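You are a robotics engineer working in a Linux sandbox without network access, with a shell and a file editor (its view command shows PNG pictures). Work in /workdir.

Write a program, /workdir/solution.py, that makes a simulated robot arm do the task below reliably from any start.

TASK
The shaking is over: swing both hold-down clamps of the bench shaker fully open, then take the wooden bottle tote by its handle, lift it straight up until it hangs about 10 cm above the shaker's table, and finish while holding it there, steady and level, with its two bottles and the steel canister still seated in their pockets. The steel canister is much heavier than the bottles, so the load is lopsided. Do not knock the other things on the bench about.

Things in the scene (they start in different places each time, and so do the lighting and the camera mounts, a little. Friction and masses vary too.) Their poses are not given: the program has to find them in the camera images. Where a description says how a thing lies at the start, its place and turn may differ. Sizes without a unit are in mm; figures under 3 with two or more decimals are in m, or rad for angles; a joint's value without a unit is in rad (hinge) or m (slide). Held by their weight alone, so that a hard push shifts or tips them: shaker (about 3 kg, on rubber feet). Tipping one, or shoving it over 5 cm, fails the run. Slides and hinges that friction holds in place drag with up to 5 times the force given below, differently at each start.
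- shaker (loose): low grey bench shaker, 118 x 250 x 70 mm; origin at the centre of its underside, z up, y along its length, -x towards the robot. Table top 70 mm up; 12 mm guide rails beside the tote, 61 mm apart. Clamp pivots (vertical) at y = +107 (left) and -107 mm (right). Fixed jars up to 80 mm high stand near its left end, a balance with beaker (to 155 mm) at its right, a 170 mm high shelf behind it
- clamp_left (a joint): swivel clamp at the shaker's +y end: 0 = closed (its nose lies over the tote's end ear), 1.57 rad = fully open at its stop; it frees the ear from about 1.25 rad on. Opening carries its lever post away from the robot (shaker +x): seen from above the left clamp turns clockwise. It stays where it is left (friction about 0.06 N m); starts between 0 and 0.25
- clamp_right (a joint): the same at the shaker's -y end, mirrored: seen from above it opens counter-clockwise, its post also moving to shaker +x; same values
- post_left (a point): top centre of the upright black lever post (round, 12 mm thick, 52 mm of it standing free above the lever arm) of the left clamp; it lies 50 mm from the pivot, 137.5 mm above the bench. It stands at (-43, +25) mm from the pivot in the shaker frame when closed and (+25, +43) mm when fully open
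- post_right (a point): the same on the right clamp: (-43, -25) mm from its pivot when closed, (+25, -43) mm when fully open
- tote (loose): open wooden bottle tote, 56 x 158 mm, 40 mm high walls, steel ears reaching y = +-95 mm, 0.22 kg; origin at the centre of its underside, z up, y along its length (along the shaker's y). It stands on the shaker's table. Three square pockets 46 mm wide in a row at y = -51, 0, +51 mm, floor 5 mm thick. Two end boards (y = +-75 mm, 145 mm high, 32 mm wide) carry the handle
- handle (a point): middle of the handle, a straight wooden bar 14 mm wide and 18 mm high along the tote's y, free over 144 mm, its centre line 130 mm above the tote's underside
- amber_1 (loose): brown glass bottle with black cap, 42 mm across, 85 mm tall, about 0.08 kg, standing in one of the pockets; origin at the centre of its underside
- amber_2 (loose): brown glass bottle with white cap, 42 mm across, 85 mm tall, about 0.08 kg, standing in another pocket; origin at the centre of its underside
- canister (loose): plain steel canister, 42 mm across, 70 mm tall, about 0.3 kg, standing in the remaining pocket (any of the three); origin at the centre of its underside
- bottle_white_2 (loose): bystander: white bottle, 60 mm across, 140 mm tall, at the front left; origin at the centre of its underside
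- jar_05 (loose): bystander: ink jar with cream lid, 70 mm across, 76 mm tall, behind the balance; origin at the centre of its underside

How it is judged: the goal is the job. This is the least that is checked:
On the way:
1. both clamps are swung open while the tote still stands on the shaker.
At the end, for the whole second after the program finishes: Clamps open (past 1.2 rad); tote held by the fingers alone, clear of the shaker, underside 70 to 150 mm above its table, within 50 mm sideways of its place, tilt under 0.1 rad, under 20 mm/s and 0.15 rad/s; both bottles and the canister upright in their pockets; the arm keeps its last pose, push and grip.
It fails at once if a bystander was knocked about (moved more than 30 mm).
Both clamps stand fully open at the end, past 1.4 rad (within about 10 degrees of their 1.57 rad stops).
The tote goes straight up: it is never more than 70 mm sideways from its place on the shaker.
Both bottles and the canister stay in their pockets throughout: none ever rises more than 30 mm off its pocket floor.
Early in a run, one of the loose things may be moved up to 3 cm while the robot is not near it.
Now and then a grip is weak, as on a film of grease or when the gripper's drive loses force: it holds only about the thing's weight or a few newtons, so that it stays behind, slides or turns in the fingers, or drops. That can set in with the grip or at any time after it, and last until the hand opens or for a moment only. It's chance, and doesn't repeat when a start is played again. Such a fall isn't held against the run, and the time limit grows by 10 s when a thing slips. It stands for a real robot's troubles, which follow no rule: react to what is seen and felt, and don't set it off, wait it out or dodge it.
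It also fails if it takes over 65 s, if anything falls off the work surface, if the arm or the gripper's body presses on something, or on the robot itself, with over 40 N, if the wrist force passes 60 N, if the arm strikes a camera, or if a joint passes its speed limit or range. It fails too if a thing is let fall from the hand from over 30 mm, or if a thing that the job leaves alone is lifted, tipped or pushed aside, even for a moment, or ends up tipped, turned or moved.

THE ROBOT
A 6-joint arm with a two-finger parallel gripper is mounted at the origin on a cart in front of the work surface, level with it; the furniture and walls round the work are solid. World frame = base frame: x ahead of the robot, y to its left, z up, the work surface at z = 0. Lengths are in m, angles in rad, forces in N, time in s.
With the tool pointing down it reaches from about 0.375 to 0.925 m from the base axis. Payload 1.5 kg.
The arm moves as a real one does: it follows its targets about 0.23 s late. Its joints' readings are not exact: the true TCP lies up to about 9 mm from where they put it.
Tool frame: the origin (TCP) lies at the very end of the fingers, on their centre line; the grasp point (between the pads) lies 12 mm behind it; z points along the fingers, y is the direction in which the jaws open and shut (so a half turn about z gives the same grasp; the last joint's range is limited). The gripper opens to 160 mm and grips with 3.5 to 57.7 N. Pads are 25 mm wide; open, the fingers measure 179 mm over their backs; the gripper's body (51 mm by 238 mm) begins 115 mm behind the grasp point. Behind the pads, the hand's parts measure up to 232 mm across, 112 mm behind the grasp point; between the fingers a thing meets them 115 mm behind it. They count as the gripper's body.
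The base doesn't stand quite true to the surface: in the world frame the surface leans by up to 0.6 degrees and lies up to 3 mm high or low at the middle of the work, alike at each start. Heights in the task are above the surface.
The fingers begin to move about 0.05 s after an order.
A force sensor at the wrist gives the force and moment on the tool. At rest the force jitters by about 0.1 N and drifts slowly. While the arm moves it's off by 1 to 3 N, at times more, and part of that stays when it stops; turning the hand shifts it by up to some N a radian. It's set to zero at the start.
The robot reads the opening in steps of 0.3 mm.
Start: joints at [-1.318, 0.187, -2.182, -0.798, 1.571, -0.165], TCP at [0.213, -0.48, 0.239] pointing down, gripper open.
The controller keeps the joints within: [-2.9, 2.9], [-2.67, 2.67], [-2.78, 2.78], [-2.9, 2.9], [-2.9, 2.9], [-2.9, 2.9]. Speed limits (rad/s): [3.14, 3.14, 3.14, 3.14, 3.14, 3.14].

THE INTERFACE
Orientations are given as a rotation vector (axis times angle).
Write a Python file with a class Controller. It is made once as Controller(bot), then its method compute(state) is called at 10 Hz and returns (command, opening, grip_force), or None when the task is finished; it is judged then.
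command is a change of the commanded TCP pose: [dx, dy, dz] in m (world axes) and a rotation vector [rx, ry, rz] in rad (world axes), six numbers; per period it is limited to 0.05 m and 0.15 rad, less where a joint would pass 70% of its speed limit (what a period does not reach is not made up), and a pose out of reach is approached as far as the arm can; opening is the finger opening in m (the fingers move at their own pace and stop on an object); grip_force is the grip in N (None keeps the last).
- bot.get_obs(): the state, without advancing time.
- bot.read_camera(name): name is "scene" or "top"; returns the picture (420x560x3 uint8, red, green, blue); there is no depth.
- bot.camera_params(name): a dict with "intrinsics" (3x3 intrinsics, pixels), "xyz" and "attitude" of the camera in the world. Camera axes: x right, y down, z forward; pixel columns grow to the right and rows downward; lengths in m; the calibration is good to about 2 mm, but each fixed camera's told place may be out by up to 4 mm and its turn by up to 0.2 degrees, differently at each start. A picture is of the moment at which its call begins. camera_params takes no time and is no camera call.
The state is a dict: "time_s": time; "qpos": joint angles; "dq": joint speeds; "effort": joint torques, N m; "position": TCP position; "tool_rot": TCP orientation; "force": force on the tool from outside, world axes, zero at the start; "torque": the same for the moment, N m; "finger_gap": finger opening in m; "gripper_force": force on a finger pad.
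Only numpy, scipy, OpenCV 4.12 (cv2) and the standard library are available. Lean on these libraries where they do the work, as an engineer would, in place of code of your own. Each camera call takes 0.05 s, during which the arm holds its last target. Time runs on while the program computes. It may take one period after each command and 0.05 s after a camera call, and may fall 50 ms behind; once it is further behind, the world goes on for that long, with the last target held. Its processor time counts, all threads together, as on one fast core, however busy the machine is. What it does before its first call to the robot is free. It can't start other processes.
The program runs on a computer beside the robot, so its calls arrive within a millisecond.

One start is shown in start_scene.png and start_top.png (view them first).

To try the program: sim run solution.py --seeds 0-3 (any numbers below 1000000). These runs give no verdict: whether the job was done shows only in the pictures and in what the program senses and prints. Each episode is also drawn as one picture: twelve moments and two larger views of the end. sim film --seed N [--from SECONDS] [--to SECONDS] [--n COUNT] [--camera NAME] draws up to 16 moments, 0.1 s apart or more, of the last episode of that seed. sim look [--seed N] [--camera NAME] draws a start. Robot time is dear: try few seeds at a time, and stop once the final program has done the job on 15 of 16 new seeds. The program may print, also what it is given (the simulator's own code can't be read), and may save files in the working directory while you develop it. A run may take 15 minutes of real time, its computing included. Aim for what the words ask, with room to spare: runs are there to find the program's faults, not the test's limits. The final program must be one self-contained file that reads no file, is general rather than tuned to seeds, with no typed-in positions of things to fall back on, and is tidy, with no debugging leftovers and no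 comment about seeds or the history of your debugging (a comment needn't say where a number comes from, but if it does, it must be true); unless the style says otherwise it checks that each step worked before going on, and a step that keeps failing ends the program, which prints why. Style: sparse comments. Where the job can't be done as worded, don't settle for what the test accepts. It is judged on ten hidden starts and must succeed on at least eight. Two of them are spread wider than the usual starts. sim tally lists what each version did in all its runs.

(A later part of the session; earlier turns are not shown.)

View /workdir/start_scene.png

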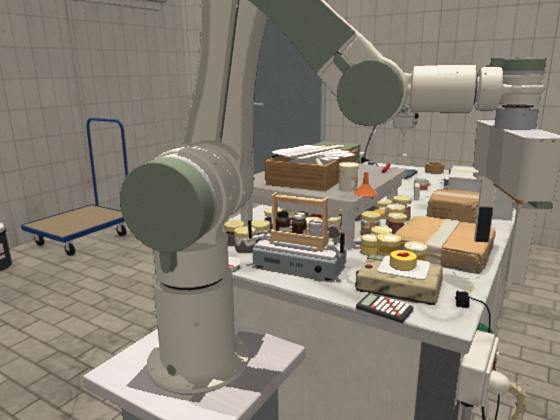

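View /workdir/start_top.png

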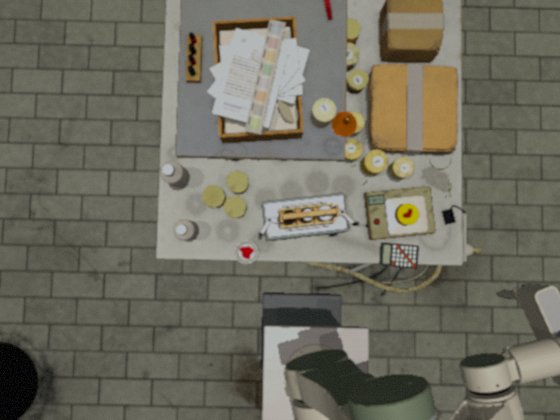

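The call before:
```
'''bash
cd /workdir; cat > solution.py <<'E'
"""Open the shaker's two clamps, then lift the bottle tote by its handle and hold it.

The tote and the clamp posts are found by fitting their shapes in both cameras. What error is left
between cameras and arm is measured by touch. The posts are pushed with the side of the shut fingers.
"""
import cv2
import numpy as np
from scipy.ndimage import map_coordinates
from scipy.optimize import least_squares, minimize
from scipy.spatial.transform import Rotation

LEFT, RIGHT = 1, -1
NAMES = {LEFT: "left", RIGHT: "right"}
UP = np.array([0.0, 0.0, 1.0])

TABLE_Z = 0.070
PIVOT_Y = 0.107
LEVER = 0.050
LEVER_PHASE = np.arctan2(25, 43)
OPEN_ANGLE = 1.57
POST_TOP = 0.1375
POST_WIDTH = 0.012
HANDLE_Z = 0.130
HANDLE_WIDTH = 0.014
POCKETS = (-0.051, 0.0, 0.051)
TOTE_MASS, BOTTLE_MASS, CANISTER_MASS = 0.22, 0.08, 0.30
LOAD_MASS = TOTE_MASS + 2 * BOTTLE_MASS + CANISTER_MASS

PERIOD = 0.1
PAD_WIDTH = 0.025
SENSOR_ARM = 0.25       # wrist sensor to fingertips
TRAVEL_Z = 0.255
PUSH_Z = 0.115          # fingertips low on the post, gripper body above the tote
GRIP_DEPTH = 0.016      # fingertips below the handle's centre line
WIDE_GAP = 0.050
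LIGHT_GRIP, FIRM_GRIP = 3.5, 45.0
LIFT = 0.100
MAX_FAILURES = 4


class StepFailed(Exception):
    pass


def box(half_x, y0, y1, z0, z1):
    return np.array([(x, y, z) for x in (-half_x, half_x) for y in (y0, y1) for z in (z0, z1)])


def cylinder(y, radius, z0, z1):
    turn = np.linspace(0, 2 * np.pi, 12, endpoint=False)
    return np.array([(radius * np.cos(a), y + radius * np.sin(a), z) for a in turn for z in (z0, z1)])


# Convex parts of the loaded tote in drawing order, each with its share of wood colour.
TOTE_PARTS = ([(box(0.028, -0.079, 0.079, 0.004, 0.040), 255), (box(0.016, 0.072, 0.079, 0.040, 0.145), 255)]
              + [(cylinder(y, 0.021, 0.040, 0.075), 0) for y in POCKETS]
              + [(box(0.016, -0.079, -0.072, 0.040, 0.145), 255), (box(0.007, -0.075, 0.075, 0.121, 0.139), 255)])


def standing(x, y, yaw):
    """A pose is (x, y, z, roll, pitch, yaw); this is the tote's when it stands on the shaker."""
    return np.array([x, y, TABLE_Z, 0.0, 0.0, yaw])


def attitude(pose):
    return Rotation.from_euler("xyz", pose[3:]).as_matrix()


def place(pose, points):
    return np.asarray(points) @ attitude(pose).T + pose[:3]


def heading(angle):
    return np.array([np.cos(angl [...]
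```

```text
seed 0: ran (44.53 s, 0.78 s of it while the program computed)
  peaks (forces smoothed over 0.04 s; joint_speed as a share of its limit): {'wrist_N': 9.92, 'joint_speed': 0.45}
  printed:
    /workdir/data/r_1799218266779044666.pkl
    3.1 survey [ 0.5385  0.0333 -0.1525] {1: 0.03, -1: 0.18} -0.016
    8.5 feel True [-4.5  6.3]
    12.1 feel True [-2.6 -1.9]
    24.5 feel True [ 0.1 -0.1]
    33.7 survey [ 0.5386  0.0334 -0.1528] {1: 1.54, -1: 1.57} -0.016
    38.3 feel True [-2.2  0.3]
    Done: both clamps are open and the tote hangs level above the shaker.
seed 0 drawn, picture: /workdir/pics/film_17_0.png
1 run
12.1 swing/move 475.4 -91.7 115.0 | -3.7 -1.4 0.0 F -1.0 0.0 -0.5 T 0.01 0.05 0.0 o 38 g 35.2 f 0.0
12.2 swing/move 474.7 -92.3 115.1 | -5.7 3.1 -0.1 F -1.2 0.0 -0.5 T 0.01 0.06 0.0 o 38 g 37.7 f 0.0
12.3 swing/move 473.5 -92.6 115.1 | -8.2 8.6 -0.1 F -1.4 0.3 -0.3 T 0.01 0.07 0.0 o 38 g 37.9 f 0.0
12.4 swing/move 471.8 -91.9 115.2 | -10.3 13.1 -0.2 F -1.2 0.2 -0.5 T -0.02 0.06 0.0 o 38 g 37.9 f 0.0
12.5 swing/move 469.2 -89.1 115.2 | -10.4 14.0 -0.2 F -1.7 1.0 0.1 T 0.01 0.05 0.01 o 38 g 37.9 f 0.0
12.6 swing/move 466.0 -84.5 115.1 | -8.1 10.9 -0.1 F -1.4 1.6 -0.1 T 0.02 0.06 0.0 o 38 g 37.9 f 0.0
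12.7 swing/wait 462.9 -79.9 115.1 | -5.0 6.2 -0.1 F -2.0 0.0 -0.3 T 0.04 0.07 -0.0 o 38 g 37.9 f 0.0
12.8 swing/wait 460.5 -76.4 115.1 | -2.7 2.8 -0.1 F -1.8 0.5 0.1 T 0.04 0.09 0.02 o 38 g 37.9 f 0.0
12.9 swing/wait 459.4 -74.6 115.1 | -1.5 1.0 -0.1 F -1.4 0.3 -0.1 T 0.02 0.06 0.0 o 2 g 37.9 f 0.0
13.0 swing/wait 458.9 -73.9 115.2 | -1.0 0.3 -0.2 F -1.0 0.0 0.2 T 0.03 0.06 0.0 o 2 g 33.6 f 0.0
13.1 swing/wait 458.6 -73.7 115.1 | -0.8 0.0 -0.1 F -1.0 0.2 -0.0 T 0.02 0.07 0.0 o 2 g 16.0 f 0.0
13.2 swing/wait 458.5 -73.5 115.1 | -0.6 -0.1 -0.1 F -1.2 0.2 0.1 T 0.02 0.06 -0.0 o 2 g 3.8 f 0.0
13.3 swing/move 458.4 -73.4 115.1 | 0.5 -1.6 -0.1 F -1.3 0.2 -0.1 T 0.02 0.06 0.01 o 2 g 2.2 f 0.0
13.4 swing/move 458.4 -73.4 115.1 | 2.5 -4.5 -0.1 F -1.3 0.2 -0.0 T 0.02 0.05 0.01 o 2 g 1.9 f 0.0
13.5 swing/move 458.4 -73.4 115.1 | 3.5 -5.9 -0.1 F -1.4 0.2 -0.0 T 0.03 0.07 0.01 o 2 g 1.9 f 0.0
13.6 swing 459.5 -74.3 115.5 | 3.9 -7.3 -0.5 F -1.7 0.7 -0.2 T 0.03 0.07 0.01 o 2 g 1.9 f 0.0
13.7 swing 461.2 -76.4 115.7 | 3.2 -7.9 -0.7 F -1.2 0.1 -0.1 T 0.02 0.06 0.0 o 2 g 1.9 f 0.0
13.8 swing 462.3 -78.5 115.4 | 3.0 -8.6 -0.4 F -1.5 0.2 0.5 T 0.03 0.06 -0.0 o 2 g 1.9 f 0.0
13.9 swing 463.0 -79.9 115.0 | 3.5 -9.9 0.0 F -6.1 3.7 4.8 T 0.7 1.0 -0.02 o 2 g 1.9 f 2.4
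14.0 swing 464.0 -82.8 115.0 | 3.7 -9.7 0.0 F -6.8 3.0 5.9 T 0.58 1.03 -0.03 o 2 g 1.9 f 2.4
14.1 swing 465.1 -85.5 115.0 | 4.1 -9.5 0.0 F -5.9 3.6 5.6 T 0.55 1.04 -0.02 o 2 g 1.9 f 2.4
14.2 swing 466.2 -88.2 115.0 | 4.5 -9.3 0.0 F -6.5 3.2 5.4 T 0.53 1.04 -0.01 o 2 g 1.9 f 2.3
14.3 swing 467.4 -90.9 115.0 | 4.9 -9.0 0.0 F -6.8 1.5 4.4 T 0.5 1.05 -0.01 o 2 g 1.9 f 2.3
14.4 swing 468.8 -93.5 115.0 | 5.4 -8.7 0.0 F -7.2 2.2 4.6 T 0.49 1.03 -0.01 o 2 g 1.9 f 2.3
14.5 swing 470.3 -96.0 114.9 | 5.8 -8.4 0.1 F -6.9 2.2 5.1 T 0.47 1.03 0.0 o 2 g 1.9 f 2.2
14.6 swing 472.0 -98.4 114.9 | 6.2 -8.1 0.1 F -7.4 1.4 4.8 T 0.47 1.04 0.01 o 2 g 1.9 f 2.2
14.7 swing 473.8 -100.8 114.9 | 6.6 -7.7 0.1 F -7.9 1.6 4.6 T 0.47 1.01 0.01 o 2 g 1.9 f 2.1
14.8 swing 475.6 -103.0 114.9 | 7.0 -7.4 0.1 F -8.1 2.0 5.3 T 0.45 1.04 0.02 o 2 g 1.9 f 2.1
14.9 swing 477.6 -105.1 114.9 | 7.4 -7.0 0.1 F -8.8 0.8 3.0 T 0.44 1.03 0.03 o 2 g 1.9 f 2.0
15.0 swing 479.5 -107.1 114.7 | 8.0 -6.6 0.3 F -9.3 1.2 4.5 T 0.42 1.07 0.02 o 2 g 1.9 f 2.0
15.1 swing 481.8 -109.0 114.7 | 8.3 -6.1 0.3 F -9.4 1.2 4.7 T 0.39 1.07 0.04 o 2 g 1.9 f 2.0
15.2 swing 484.1 -110.7 114.7 | 8.5 -5.7 0.3 F -10.1 1.5 4.1 T 0.39 1.08 0.03 o 2 g 1.9 f 2.0
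15.3 swing 486.3 -112.4 114.5 | 9.0 -5.2 0.5 F -9.7 0.3 3.5 T 0.32 1.11 0.04 o 2 g 1.9 f 2.0
15.4 swing 488.8 -113.9 114.5 | 9.2 -4.7 0.5 F -9.6 -0.7 3.6 T 0.33 1.12 0.04 o 2 g 1.9 f 2.0
15.5 swing 491.4 -115.3 114.5 | 9.5 -4.2 0.5 F -10.3 -0.3 3.7 T 0.33 1.15 0.05 o 2 g 1.9 f 2.0
15.6 swing 493.9 -116.6 114.3 | 9.9 -3.6 0.7 F -10.2 -1.5 3.6 T 0.24 1.17 0.05 o 2 g 1.9 f 2.0
15.7 swing 496.6 -117.6 114.3 | 9.8 -3.0 0.7 F -9.5 -1.1 3.2 T 0.29 1.18 0.06 o 2 g 1.9 f 1.9
15.8 swing 499.1 -118.7 114.1 | 9.2 -2.2 0.9 F -10.6 -1.4 3.2 T 0.26 1.22 0.07 o 2 g 1.9 f 1.9
15.9 swing 501.6 -119.7 114.0 | 7.9 -1.4 1.0 F -10.6 -1.0 1.9 T 0.28 1.21 0.08 o 2 g 1.9 f 1.8
16.0 swing 503.9 -120.5 113.8 | 6.4 -0.7 1.2 F -11.3 -1.2 2.1 T 0.29 1.23 0.09 o 2 g 1.9 f 1.8
16.1 swing 505.7 -120.9 113.8 | 5.2 -0.1 1.2 F -10.9 -2.5 2.7 T 0.26 1.25 0.09 o 2 g 1.9 f 1.8
16.2 swing 507.2 -121.1 113.8 | 4.3 0.3 1.2 F -11.7 -2.7 1.6 T 0.22 1.26 0.09 o 2 g 1.9 f 1.8
16.3 swing 508.5 -121.1 113.9 | 3.7 0.5 1.1 F -11.4 -3.4 0.2 T 0.08 1.27 0.08 o 2 g 1.9 f 1.8
16.4 swing 509.4 -121.1 114.0 | 3.3 0.7 1.0 F -11.7 -4.2 -1.1 T -0.05 1.28 0.07 o 2 g 1.9 f 1.9
16.5 swing 510.3 -120.9 114.1 | 3.1 0.7 0.9 F -11.8 -4.4 -2.4 T -0.22 1.28 0.06 o 2 g 1.9 f 2.0
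16.6 swing 511.1 -120.8 114.2 | 2.9 0.8 0.8 F -11.4 -4.9 -3.7 T -0.38 1.28 0.07 o 2 g 1.9 f 2.0
16.7 swing 511.9 -120.6 114.3 | 2.7 0.8 0.7 F -11.4 -5.4 -4.5 T -0.5 1.28 0.05 o 2 g 1.9 f 2.1
16.8 swing 512.9 -120.3 114.6 | 2.3 0.8 0.4 F -11.6 -5.8 -4.9 T -0.57 1.28 0.06 o 2 g 1.9 f 2.2
16.9 swing 513.8 -120.1 114.8 | 2.0 0.8 0.2 F -11.1 -6.1 -4.9 T -0.63 1.26 0.05 o 2 g 1.9 f 2.2
17.0 swing 514.6 -119.8 115.0 | 1.8 0.8 0.0 F -11.3 -6.6 -4.8 T -0.68 1.26 0.04 o 2 g 1.9 f 2.2
17.1 swing 515.4 -119.6 115.1 | 1.6 0.8 -0.1 F -11.2 -6.9 -4.5 T -0.72 1.25 0.05 o 2 g 1.9 f 2.2
17.2 swing 516.1 -119.3 115.2 | 1.5 0.8 -0.2 F -11.1 -6.6 -4.0 T -0.77 1.23 0.04 o 2 g 1.9 f 2.2
17.3 swing 516.5 -119.3 115.2 | 1.7 1.0 -0.2 F -13.0 -6.9 -2.7 T -0.81 1.66 0.04 o 2 g 1.9 f 3.1
17.4 swing 516.6 -119.3 115.1 | -3.1 -0.5 -0.1 F -15.3 -7.2 -0.8 T -0.87 2.2 0.05 o 2 g 1.9 f 4.3
17.5 swing/move 516.8 -119.3 115.0 | -5.6 -1.1 0.0 F -17.0 -7.3 0.8 T -0.87 2.61 0.04 o 2 g 1.9 f 5.2
17.6 swing/move 516.7 -119.3 115.0 | -7.9 -1.8 -0.0 F -14.9 -7.3 -0.2 T -1.0 2.08 0.04 o 2 g 1.9 f 4.2
17.7 swing/wait 516.2 -118.9 115.4 | -7.5 -2.2 -0.4 F -9.7 -6.7 -2.9 T -0.79 0.78 0.03 o 2 g 1.9 f 1.4
17.8 swing/wait 515.5 -118.1 116.4 | -6.8 -3.0 -1.4 F -7.4 -3.5 -0.3 T -0.08 0.25 0.07 o 2 g 1.9 f 0.0
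24.5 swing/move 510.2 176.3 115.1 | -1.8 -1.4 -0.1 F -7.7 -6.9 0.1 T -0.26 0.26 0.09 o 38 g 32.8 f 0.0
24.6 swing/move 510.1 176.4 115.1 | -5.4 -4.4 -0.1 F -7.6 -6.2 0.1 T -0.22 0.28 0.09 o 38 g 37.4 f 0.0
24.7 swing/move 509.6 176.4 114.9 | -10.0 -8.2 0.1 F -8.2 -6.3 -0.0 T -0.19 0.28 0.09 o 38 g 37.9 f 0.0
24.8 swing/move 507.5 175.4 114.4 | -12.9 -11.0 0.6 F -8.0 -6.2 -0.7 T -0.2 0.26 0.08 o 38 g 37.9 f 0.0
24.9 swing/move 504.4 172.8 114.6 | -13.6 -11.2 0.4 F -7.3 -6.1 -0.3 T -0.21 0.27 0.09 o 38 g 37.9 f 0.0
25.0 swing/move 500.2 169.3 114.9 | -10.8 -8.7 0.1 F -7.8 -7.2 -0.4 T -0.23 0.28 0.09 o 38 g 37.9 f 0.0
25.1 swing/wait 496.0 165.8 115.0 | -6.6 -5.3 0.0 F -8.0 -6.7 -0.6 T -0.23 0.29 0.08 o 38 g 37.9 f 0.0
25.2 swing/wait 492.9 163.2 115.1 | -3.5 -2.7 -0.1 F -7.5 -7.1 0.3 T -0.24 0.32 0.1 o 38 g 37.9 f 0.0
25.3 swing/wait 491.3 161.9 115.2 | -1.9 -1.4 -0.2 F -7.9 -6.7 -0.1 T -0.23 0.28 0.09 o 2 g 37.9 f 0.0
25.4 swing/wait 490.7 161.4 115.2 | -1.3 -0.8 -0.2 F -7.6 -6.2 -0.2 T -0.23 0.28 0.09 o 2 g 33.6 f 0.0
25.5 swing/wait 490.3 161.2 115.2 | -0.9 -0.6 -0.2 F -7.5 -6.5 -0.3 T -0.23 0.28 0.08 o 2 g 16.0 f 0.0
25.6 swing/wait 490.1 161.1 115.1 | -0.7 -0.5 -0.1 F -7.5 -6.5 -0.1 T -0.23 0.28 0.08 o 2 g 3.8 f 0.0
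25.7 swing/move 490.0 161.0 115.1 | 0.8 0.6 -0.1 F -7.8 -6.2 -0.1 T -0.22 0.27 0.08 o 2 g 2.2 f 0.0
25.8 swing/move 489.9 161.0 115.1 | 3.7 2.7 -0.1 F -7.7 -6.4 -0.0 T -0.23 0.29 0.1 o 2 g 1.9 f 0.0
25.9 swing/move 490.0 161.0 115.1 | 5.0 3.8 -0.1 F -7.9 -6.5 -0.2 T -0.23 0.31 0.08 o 2 g 1.9 f 0.0
26.0 swing 491.8 161.5 115.6 | 5.0 5.3 -0.6 F -7.9 -6.9 0.4 T -0.23 0.28 0.09 o 2 g 1.9 f 0.0
26.1 swing 493.1 162.5 115.3 | 5.7 6.2 -0.3 F -12.7 -9.1 5.2 T -0.64 1.5 0.1 o 2 g 1.9 f 2.6
26.2 swing 494.7 164.5 115.2 | 6.2 6.1 -0.2 F -13.6 -7.5 4.6 T -0.51 1.54 0.12 o 2 g 1.9 f 2.6
26.3 swing 496.4 166.3 115.0 | 6.6 6.0 -0.0 F -13.0 -8.0 4.2 T -0.51 1.51 0.11 o 2 g 1.9 f 2.5
26.4 swing 498.1 168.1 114.9 | 6.5 6.6 0.1 F -12.7 -8.4 4.2 T -0.53 1.52 0.1 o 2 g 1.9 f 2.4
26.5 swing 500.0 169.9 114.8 | 6.4 7.1 0.2 F -12.9 -7.2 3.6 T -0.52 1.45 0.11 o 2 g 1.9 f 2.3
26.6 swing 501.9 171.9 114.7 | 6.4 7.4 0.3 F -13.5 -7.2 4.2 T -0.5 1.44 0.1 o 2 g 1.9 f 2.2
26.7 swing 503.8 174.0 114.7 | 6.6 7.4 0.3 F -13.0 -7.7 3.5 T -0.55 1.37 0.09 o 2 g 1.9 f 2.2
26.8 swing 505.7 176.1 114.7 | 6.8 7.3 0.3 F -13.5 -7.8 3.1 T -0.6 1.29 0.08 o 2 g 1.9 f 2.3
26.9 swing 507.7 178.2 114.7 | 7.1 7.1 0.3 F -11.9 -6.8 2.7 T -0.69 1.23 0.07 o 2 g 1.9 f 2.3
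27.0 swing 509.8 180.1 114.7 | 7.4 6.9 0.3 F -11.7 -8.4 3.3 T -0.74 1.18 0.06 o 2 g 1.9 f 2.3
27.1 swing 511.9 181.9 114.7 | 7.7 6.7 0.3 F -10.4 -6.8 2.6 T -0.79 1.17 0.04 o 2 g 1.9 f 2.3
27.2 swing 514.2 183.6 114.7 | 7.9 6.5 0.3 F -11.5 -7.5 3.0 T -0.85 1.13 0.03 o 2 g 1.9 f 2.4
27.3 swing 516.6 185.2 114.6 | 8.2 6.2 0.4 F -10.4 -6.7 2.4 T -0.9 1.12 0.04 o 2 g 1.9 f 2.4
27.4 swing 519.0 186.7 114.6 | 8.4 6.0 0.4 F -11.5 -7.2 3.4 T -0.96 1.12 0.02 o 2 g 1.9 f 2.4
27.5 swing 521.5 188.0 114.6 | 8.6 5.7 0.4 F -10.2 -6.3 4.0 T -1.01 1.13 0.01 o 2 g 2.2 f 2.4
27.6 swing 524.1 189.2 114.6 | 8.8 5.4 0.4 F -10.6 -6.8 4.3 T -1.06 1.16 -0.01 o 2 g 2.2 f 2.4
27.7 swing 526.8 190.3 114.5 | 9.0 5.0 0.5 F -11.0 -6.4 3.4 T -1.1 1.17 -0.02 o 2 g 2.2 f 2.4
27.8 swing 529.3 191.4 114.4 | 9.3 4.5 0.6 F -10.6 -6.0 4.0 T -1.06 1.22 -0.01 o 2 g 2.2 f 2.4
27.9 swing 531.9 192.4 114.2 | 9.6 3.9 0.8 F -10.1 -6.8 3.0 T -0.99 1.27 -0.02 o 2 g 2.2 f 2.4
28.0 swing 534.6 193.2 114.1 | 9.7 2.8 0.9 F -10.1 -5.6 3.8 T -1.01 1.3 -0.03 o 2 g 2.2 f 2.5
28.1 swing 537.3 193.8 114.0 | 9.6 1.3 1.0 F -10.8 -5.2 3.7 T -0.96 1.35 -0.04 o 2 g 2.2 f 2.5
28.2 swing 540.0 194.2 114.0 | 9.4 -0.1 1.0 F -11.4 -5.1 3.8 T -1.09 1.41 -0.05 o 2 g 2.2 f 2.6
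28.3 swing 542.3 194.6 113.7 | 9.7 -1.6 1.3 F -11.5 -5.1 4.2 T -1.11 1.48 -0.06 o 2 g 2.2 f 2.7
28.4 swing 544.9 194.2 113.7 | 9.2 -2.3 1.3 F -11.8 -5.4 4.6 T -1.03 1.51 -0.06 o 2 g 2.2 f 2.8
28.5 swing 547.4 193.6 113.7 | 8.0 -2.5 1.3 F -11.7 -5.4 3.9 T -0.9 1.54 -0.05 o 2 g 2.2 f 2.9
28.6 swing 549.7 193.0 113.7 | 6.6 -2.4 1.3 F -11.2 -4.1 3.8 T -0.76 1.56 -0.03 o 2 g 2.2 f 2.9
28.7 swing 551.7 192.3 113.8 | 5.2 -2.1 1.2 F -10.9 -3.2 4.1 T -0.65 1.56 -0.04 o 2 g 2.2 f 2.9
28.8 swing 553.1 191.7 113.8 | 4.3 -1.9 1.2 F -11.2 -3.7 3.8 T -0.58 1.55 -0.03 o 2 g 2.2 f 2.8
28.9 swing 553.9 191.5 113.5 | 4.1 -2.1 1.5 F -11.2 -2.6 3.2 T -0.41 1.51 -0.03 o 2 g 2.2 f 2.8
29.0 swing 554.7 191.2 113.6 | 3.8 -2.1 1.4 F -10.9 -2.3 3.6 T -0.37 1.48 -0.02 o 2 g 1.9 f 2.7
29.1 swing 555.3 190.9 113.6 | 3.7 -2.1 1.4 F -10.8 -2.4 3.4 T -0.34 1.49 -0.01 o 2 g 1.9 f 2.7
29.2 swing 555.9 190.6 113.6 | 3.6 -2.2 1.4 F -10.9 -2.6 3.2 T -0.31 1.48 -0.02 o 2 g 1.9 f 2.7
29.3 swing 556.4 190.3 113.6 | 3.6 -2.3 1.4 F -11.2 -2.3 3.5 T -0.28 1.47 -0.02 o 2 g 1.9 f 2.7
29.4 swing 557.0 190.0 113.6 | 3.6 -2.4 1.4 F -11.0 -2.1 3.6 T -0.24 1.48 -0.02 o 2 g 1.9 f 2.7
29.5 swing 557.6 189.7 113.6 | 3.4 -2.6 1.4 F -8.2 -0.7 0.0 T -0.07 0.73 0.02 o 2 g 1.9 f 1.0
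29.6 swing 558.2 189.7 113.6 | 3.4 -2.9 1.4 F -10.6 -0.1 0.5 T 0.09 1.32 0.02 o 2 g 1.9 f 2.3
29.7 swing 558.9 189.2 113.7 | 3.2 -2.9 1.3 F -10.0 -0.2 -0.8 T 0.19 1.28 0.02 o 2 g 1.9 f 2.3
29.8 swing 559.7 188.7 113.9 | 2.9 -2.8 1.1 F -9.7 1.0 -1.8 T 0.36 1.23 0.04 o 2 g 1.9 f 2.3
29.9 swing 560.5 188.1 114.0 | 2.6 -2.6 1.0 F -9.8 1.2 -2.8 T 0.5 1.32 0.04 o 2 g 1.9 f 2.7
30.0 swing 560.7 188.1 113.9 | -3.1 0.4 1.1 F -11.7 2.0 -2.1 T 0.7 1.7 0.05 o 2 g 1.9 f 3.5
30.1 swing/move 560.8 188.1 113.9 | -5.7 1.0 1.1 F -12.7 2.5 -1.0 T 0.84 1.95 0.06 o 2 g 1.9 f 4.2
30.2 swing/move 560.6 188.0 113.9 | -7.9 1.7 1.1 F -10.1 2.6 -1.5 T 0.9 1.34 0.07 o 2 g 1.9 f 3.2
30.3 swing/wait 559.3 187.8 114.3 | -6.6 2.0 0.7 F -7.7 1.3 -1.9 T 0.47 0.7 0.06 o 2 g 1.9 f 1.0
30.4 swing/wait 558.8 187.1 115.9 | -6.1 2.6 -0.9 F -4.7 -1.8 0.1 T -0.07 0.17 0.02 o 2 g 1.9 f 0.0
33.7 grasp_handle/move 465.4 -146.8 254.8 | 2.2 5.5 0.2 F 2.6 -0.5 -0.1 T -0.0 -0.06 -0.0 o 50 g 50.1 f 0.0
34.2 grasp_handle/move 465.4 -148.4 255.3 | 9.1 25.5 -0.3 F 2.4 -0.8 -0.1 T -0.02 -0.07 0.01 o 50 g 50.1 f 0.0
34.3 grasp_handle/move 466.0 -147.2 255.3 | 18.9 51.7 -0.3 F 1.9 -2.1 0.1 T -0.11 -0.04 0.0 o 50 g 50.1 f 0.0
34.4 grasp_handle/move 469.3 -139.0 255.4 | 27.8 75.9 -0.4 F 1.0 -2.8 0.5 T -0.13 -0.02 -0.01 o 50 g 50.1 f 0.0
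34.5 grasp_handle/move 476.0 -122.8 255.5 | 33.3 92.0 -0.5 F 2.4 -2.3 -0.5 T -0.12 -0.03 0.01 o 50 g 50.1 f 0.0
34.6 grasp_handle/move 485.8 -99.2 255.8 | 33.8 95.8 -0.8 F 1.6 -3.4 -0.7 T -0.08 -0.07 -0.01 o 50 g 50.1 f 0.0
34.7 grasp_handle/move 497.1 -70.8 255.8 | 29.5 85.8 -0.8 F 2.7 -1.6 0.3 T -0.03 -0.08 0.0 o 50 g 50.1 f 0.0
34.8 grasp_handle/move 508.2 -41.5 255.7 | 20.8 62.9 -0.7 F 4.2 1.1 0.7 T 0.01 -0.11 -0.01 o 50 g 50.1 f 0.0
34.9 grasp_handle/wait 517.7 -15.6 255.6 | 11.4 37.1 -0.6 F 3.2 2.2 1.3 T 0.07 -0.13 0.0 o 50 g 50.1 f 0.0
35.0 grasp_handle/wait 524.0 2.9 255.4 | 5.0 18.5 -0.4 F 3.0 -1.4 -1.3 T 0.08 -0.13 0.01 o 50 g 50.1 f 0.0
35.1 grasp_handle/descend/move 527.2 13.0 255.1 | 1.8 8.4 -12.6 F 4.6 -1.5 -0.2 T 0.03 -0.12 0.0 o 50 g 50.1 f 0.0
35.2 grasp_handle/descend/move 528.4 17.2 255.0 | 0.6 4.2 -25.0 F 3.1 -1.3 0.8 T 0.0 -0.1 0.01 o 50 g 50.1 f 0.0
35.3 grasp_handle/descend/move 530.4 18.6 252.8 | -1.4 2.8 -23.7 F 2.8 -1.5 2.1 T -0.03 -0.12 -0.0 o 50 g 50.1 f 0.0
35.4 grasp_handle/descend/move 530.2 19.2 243.7 | -1.2 2.2 -17.4 F 4.2 -0.9 0.6 T -0.02 -0.13 -0.01 o 50 g 50.1 f 0.0
35.5 grasp_handle/descend/move 527.8 19.8 233.6 | 1.2 1.6 -11.6 F 2.2 -2.2 -0.7 T -0.04 -0.06 -0.01 o 50 g 50.1 f 0.0
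35.6 grasp_handle/descend/move 529.0 20.0 230.3 | 0.1 1.4 -13.8 F 3.9 -2.1 0.0 T -0.04 -0.1 -0.01 o 50 g 50.1 f 0.0
35.7 grasp_handle/descend/move 529.9 20.2 227.7 | -0.9 1.2 -17.4 F 3.6 -1.7 0.3 T -0.04 -0.1 0.0 o 50 g 50.1 f 0.0
35.8 grasp_handle/descend/move 529.8 20.4 223.3 | -0.8 1.0 -19.5 F 3.9 -1.1 -0.2 T -0.04 -0.09 -0.0 o 50 g 50.1 f 0.0
35.9 grasp_handle/descend/move 529.6 20.5 217.8 | -0.6 0.9 -20.3 F 3.0 -1.7 0.6 T -0.05 -0.08 -0.0 o 50 g 50.1 f 0.0
36.0 grasp_handle/descend/move 529.5 20.5 211.6 | -0.5 0.9 -19.7 F 3.5 -1.7 0.6 T -0.03 -0.1 0.01 o 50 g 50.1 f 0.0
36.1 grasp_handle/descend/move 529.4 20.6 205.3 | -0.4 0.9 -17.6 F 3.1 -1.1 0.6 T -0.04 -0.1 -0.0 o 50 g 50.1 f 0.0
36.2 grasp_handle/descend/move 529.3 20.6 199.2 | -0.3 0.8 -14.2 F 2.6 -1.4 -0.2 T -0.04 -0.1 0.01 o 50 g 50.1 f 0.0
36.3 grasp_handle/descend/move 529.3 20.6 193.8 | -0.3 0.9 -9.8 F 3.0 -1.8 -0.4 T -0.04 -0.1 0.0 o 50 g 50.1 f 0.0
36.4 grasp_handle/descend/move 529.2 20.6 189.6 | -0.2 0.8 -5.6 F 2.8 -1.5 -0.6 T -0.05 -0.09 -0.0 o 50 g 50.1 f 0.0
36.5 grasp_handle/descend/move 529.2 20.6 186.8 | -0.2 0.8 -2.8 F 3.5 -1.5 -0.2 T -0.03 -0.1 0.0 o 50 g 50.1 f 0.0
36.6 grasp_handle/descend/move 529.3 20.6 185.5 | -0.3 0.8 -1.5 F 3.2 -1.3 0.1 T -0.03 -0.08 -0.0 o 50 g 50.1 f 0.0
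36.7 grasp_handle/feel/feel/wait 529.5 20.6 185.1 | -0.5 0.8 -1.1 F 3.1 -1.5 -0.0 T -0.04 -0.09 -0.0 o 50 g 50.1 f 0.0
36.8 grasp_handle/feel/feel/wait 529.5 20.6 184.9 | -0.5 0.8 -0.9 F 3.0 -1.3 0.2 T -0.04 -0.09 -0.01 o 50 g 50.1 f 0.0
36.9 grasp_handle/feel/feel/wait 529.4 20.6 184.7 | -0.4 0.8 -0.7 F 3.1 -1.3 0.2 T -0.03 -0.09 -0.0 o 50 g 50.1 f 0.0
37.0 grasp_handle/feel/feel/wait 529.4 20.6 184.5 | -0.4 0.8 -0.5 F 3.3 -1.3 0.3 T -0.04 -0.09 0.01 o 47 g 50.1 f 0.0
37.1 grasp_handle/feel/feel/wait 529.3 20.6 184.4 | -0.3 0.8 -0.4 F 3.1 -1.5 0.2 T -0.04 -0.1 0.0 o 44 g 48.2 f 0.0
37.2 grasp_handle/feel/feel/wait 529.3 20.6 184.4 | -0.3 0.8 -0.4 F 3.2 -1.4 0.2 T -0.04 -0.1 0.0 o 41 g 45.3 f 0.0
37.3 grasp_handle/feel/feel/wait 529.3 20.6 184.3 | -0.3 0.8 -0.3 F 3.2 -1.4 0.1 T -0.04 -0.1 0.0 o 38 g 42.3 f 0.0
37.4 grasp_handle/feel/feel/wait 529.3 20.6 184.3 | -0.3 0.8 -0.3 F 3.3 -1.5 0.2 T -0.04 -0.1 -0.0 o 35 g 39.3 f 0.0
37.5 grasp_handle/feel/feel/wait 529.3 20.6 184.3 | -0.2 0.8 -0.3 F 3.2 -1.6 0.2 T -0.04 -0.09 -0.0 o 32 g 36.3 f 0.0
37.6 grasp_handle/feel/feel/wait 529.3 20.6 184.3 | -0.2 0.8 -0.3 F 3.2 -1.5 0.2 T -0.05 -0.1 0.0 o 29 g 33.3 f 0.0
37.7 grasp_handle/feel/feel/wait 529.3 20.6 184.3 | -0.2 0.8 -0.3 F 3.2 -1.5 0.2 T -0.05 -0.1 0.0 o 26 g 30.4 f 0.0
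37.8 grasp_handle/feel/feel/wait 529.3 20.6 184.3 | -0.2 0.8 -0.3 F 3.2 -1.5 0.2 T -0.05 -0.09 -0.0 o 23 g 27.4 f 0.0
37.9 grasp_handle/feel/feel/wait 529.3 20.6 184.3 | -0.2 0.8 -0.3 F 3.1 -1.5 0.2 T -0.04 -0.1 0.01 o 20 g 24.4 f 0.0
38.0 grasp_handle/feel/feel/wait 529.3 20.6 184.3 | -0.2 0.8 -0.3 F 3.2 -1.6 0.2 T -0.03 -0.1 -0.0 o 17 g 21.4 f 0.0
38.1 grasp_handle/feel/feel/move 529.2 20.6 184.3 | -1.3 1.0 -0.3 F 1.5 -1.4 2.2 T 0.02 0.37 0.02 o 38 g 18.4 f 0.9
38.2 grasp_handle/feel/feel/move 529.1 20.6 184.1 | -2.3 1.1 -0.1 F 3.3 -1.5 0.4 T -0.03 -0.11 -0.0 o 38 g 22.0 f 0.0
38.3 grasp_handle/wait 529.0 20.7 184.1 | -2.2 1.0 -0.1 F 3.4 -1.1 0.1 T -0.02 -0.11 -0.0 o 38 g 35.2 f 0.0
38.4 grasp_handle/wait 527.9 20.8 183.5 | -1.0 1.0 0.5 F 3.4 -1.8 0.4 T -0.04 -0.09 -0.0 o 38 g 37.7 f 0.0
38.5 grasp_handle/wait 527.3 20.8 183.7 | -0.5 0.9 0.3 F 3.4 -1.5 0.2 T -0.05 -0.1 0.01 o 38 g 37.9 f 0.0
38.6 grasp_handle/wait 527.2 20.9 184.1 | -0.4 0.9 -0.1 F 3.3 -1.5 0.1 T -0.04 -0.11 0.01 o 38 g 37.9 f 0.0
38.7 grasp_handle/wait 527.2 20.9 184.2 | -0.3 0.9 -0.2 F 3.5 -1.5 0.1 T -0.03 -0.11 0.0 o 0 g 37.9 f 0.0
38.8 grasp_handle/wait 527.1 20.9 184.2 | -0.3 0.9 -0.2 F 3.6 -1.5 0.1 T -0.04 -0.11 -0.01 o 0 g 33.6 f 0.0
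38.9 grasp_handle/wait 527.1 20.9 184.3 | -0.3 0.9 -0.3 F 3.4 -1.6 0.0 T -0.04 -0.11 0.0 o 0 g 16.0 f 0.0
39.0 grasp_handle/wait 527.1 20.9 184.3 | -0.2 0.9 -0.3 F 3.6 -1.4 0.0 T -0.03 -0.07 0.06 o 0 g 14.1 f 3.5
39.1 grasp_handle/wait 527.1 20.9 184.3 | -0.2 0.9 -0.3 F 3.5 -1.5 0.3 T -0.03 0.03 0.02 o 0 g 13.8 f 45.0
39.2 grasp_handle/wait 527.1 20.9 184.3 | -0.2 0.9 -0.3 F 3.4 -1.5 0.3 T -0.03 0.01 0.01 o 0 g 13.8 f 45.0
39.3 grasp_handle/wait 527.1 20.9 184.3 | -0.2 0.9 -0.3 F 3.4 -1.5 0.3 T -0.04 -0.0 0.02 o 0 g 13.8 f 45.0
39.4 hoist/move 527.0 20.9 184.3 | -0.2 0.9 0.1 F 3.6 -1.6 0.2 T -0.04 0.01 0.0 o 0 g 13.8 f 45.0
39.5 hoist/move 527.0 20.9 184.3 | -0.2 0.9 1.2 F 3.6 -1.8 -0.1 T -0.09 -0.04 0.0 o 0 g 13.8 f 45.0
39.6 hoist/move 527.0 20.9 184.3 | -0.1 0.9 3.0 F 4.1 -1.7 -1.2 T -0.09 -0.15 -0.01 o 0 g 13.8 f 45.0
39.7 hoist/move 526.6 21.0 184.3 | 0.3 0.8 5.4 F 4.6 -1.9 -3.7 T -0.09 -0.39 -0.0 o 0 g 13.8 f 45.0
39.8 hoist/move 525.2 21.2 184.3 | 1.6 0.5 8.6 F 3.9 -1.5 -6.1 T -0.05 -0.32 0.02 o 0 g 13.8 f 45.0
39.9 hoist/move 524.8 21.3 185.6 | 2.0 0.5 11.0 F 4.3 -1.5 -7.7 T -0.01 -0.37 0.02 o 0 g 13.8 f 45.0
40.0 hoist/move 525.4 21.2 188.4 | 1.5 0.5 12.4 F 3.1 -0.8 -8.4 T 0.03 -0.09 -0.0 o 0 g 13.8 f 45.0
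40.1 hoist/move 526.1 21.1 192.1 | 0.7 0.6 13.5 F 3.0 -1.3 -7.8 T -0.01 -0.1 -0.01 o 0 g 13.8 f 45.0
40.2 hoist/move 526.5 21.1 196.1 | 0.3 0.7 14.7 F 2.8 -1.4 -7.6 T -0.01 -0.11 -0.0 o 0 g 13.8 f 45.0
40.3 hoist/move 526.7 21.1 200.3 | 0.2 0.7 16.0 F 3.5 -1.2 -8.2 T 0.0 -0.08 0.0 o 0 g 13.8 f 45.0
40.4 hoist/move 526.8 21.1 205.0 | 0.0 0.7 17.0 F 3.3 -1.3 -7.9 T 0.01 -0.09 -0.01 o 0 g 13.8 f 45.0
40.5 hoist/move 526.9 21.0 210.1 | -0.1 0.7 17.8 F 4.0 -1.6 -7.0 T 0.0 -0.1 0.0 o 0 g 13.8 f 45.0
40.6 hoist/move 526.9 21.0 215.5 | -0.1 0.7 18.5 F 3.3 -1.8 -7.3 T -0.0 -0.08 -0.0 o 0 g 13.8 f 45.0
40.7 hoist/move 527.0 21.0 221.2 | -0.1 0.7 18.8 F 3.2 -1.9 -7.2 T 0.0 -0.07 0.01 o 0 g 13.8 f 45.0
40.8 hoist/move 527.0 21.0 227.0 | -0.2 0.7 18.9 F 2.6 -1.4 -7.3 T 0.01 -0.08 -0.0 o 0 g 13.8 f 45.0
40.9 hoist/move 527.0 21.0 233.0 | -0.2 0.7 18.8 F 3.2 -1.2 -7.8 T 0.01 -0.08 -0.01 o 0 g 13.8 f 45.0
41.0 hoist/move 527.0 21.0 238.9 | -0.2 0.7 18.3 F 3.1 -1.4 -7.6 T 0.01 -0.1 0.01 o 0 g 13.8 f 45.0
41.1 hoist/move 527.0 21.0 244.8 | -0.2 0.7 17.6 F 2.7 -1.2 -7.2 T 0.01 -0.1 -0.0 o 0 g 13.8 f 45.0
41.2 hoist/move 527.1 21.0 250.5 | -0.2 0.7 16.6 F 3.3 -1.7 -7.3 T 0.01 -0.1 0.0 o 0 g 13.8 f 45.0
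41.3 hoist/move 527.1 21.0 256.0 | -0.2 0.8 15.4 F 3.4 -1.2 -7.4 T -0.01 -0.09 -0.0 o 0 g 13.8 f 45.0
41.4 hoist/move 527.1 21.0 261.2 | -0.2 0.8 14.0 F 3.9 -1.2 -8.4 T 0.02 -0.1 0.0 o 0 g 13.8 f 45.0
41.5 hoist/move 527.1 21.0 266.0 | -0.2 0.8 12.3 F 3.3 -1.9 -7.2 T 0.01 -0.09 0.01 o 0 g 13.8 f 45.0
41.6 hoist/move 527.1 21.0 270.3 | -0.2 0.8 10.4 F 3.2 -1.5 -7.7 T 0.0 -0.08 0.0 o 0 g 13.8 f 45.0
41.7 hoist/move 527.1 21.0 274.1 | -0.2 0.8 8.5 F 3.4 -1.5 -7.4 T 0.01 -0.09 -0.01 o 0 g 13.8 f 45.0
41.8 hoist/move 527.1 21.0 277.3 | -0.2 0.8 6.3 F 2.7 -2.0 -7.7 T 0.0 -0.09 -0.01 o 0 g 13.8 f 45.0
41.9 hoist/move 527.1 21.0 279.9 | -0.2 0.8 4.1 F 3.6 -1.8 -7.2 T -0.0 -0.09 -0.0 o 0 g 13.8 f 45.0
42.0 hoist/move 527.1 21.0 281.8 | -0.2 0.8 2.2 F 3.4 -1.8 -7.6 T -0.0 -0.09 0.0 o 0 g 13.8 f 45.0
42.1 hoist/move 527.1 21.0 283.1 | -0.2 0.8 0.9 F 3.4 -1.8 -7.6 T 0.0 -0.09 -0.0 o 0 g 13.8 f 45.0
42.2 hoist/move 527.0 21.0 283.6 | -0.2 0.8 0.4 F 3.5 -1.4 -7.3 T 0.0 -0.09 -0.01 o 0 g 13.8 f 45.0
42.3 hoist/wait 526.9 21.0 283.9 | -0.1 0.8 0.1 F 3.3 -1.7 -7.7 T 0.0 -0.09 0.01 o 0 g 13.8 f 45.0
42.4 hoist/wait 527.0 21.0 284.0 | -0.1 0.8 -0.0 F 3.3 -1.6 -7.7 T 0.01 -0.1 0.01 o 0 g 13.8 f 45.0
42.5 hoist/wait 527.0 21.0 284.1 | -0.2 0.8 -0.1 F 3.2 -1.6 -7.7 T -0.01 -0.08 -0.01 o 0 g 13.8 f 45.0
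42.6 hoist/wait 527.0 21.0 284.2 | -0.2 0.8 -0.2 F 3.3 -1.7 -7.6 T 0.01 -0.09 -0.0 o 0 g 13.8 f 45.0
42.7 hoist/wait 527.0 21.0 284.2 | -0.2 0.8 -0.2 F 3.3 -1.6 -7.7 T -0.0 -0.09 0.01 o 0 g 13.8 f 45.0
42.8 hoist/wait 527.1 21.0 284.3 | -0.2 0.8 -0.3 F 3.5 -1.6 -7.7 T -0.01 -0.09 -0.01 o 0 g 13.8 f 45.0
43.0 hoist/wait 527.1 21.0 284.3 | -0.2 0.8 -0.3 F 3.4 -1.6 -7.6 T -0.01 -0.09 -0.0 o 0 g 13.8 f 45.0
43.1 hoist/wait 527.1 21.0 284.3 | -0.2 0.8 -0.3 F 3.3 -1.6 -7.6 T -0.0 -0.09 -0.0 o 0 g 13.8 f 45.0
```

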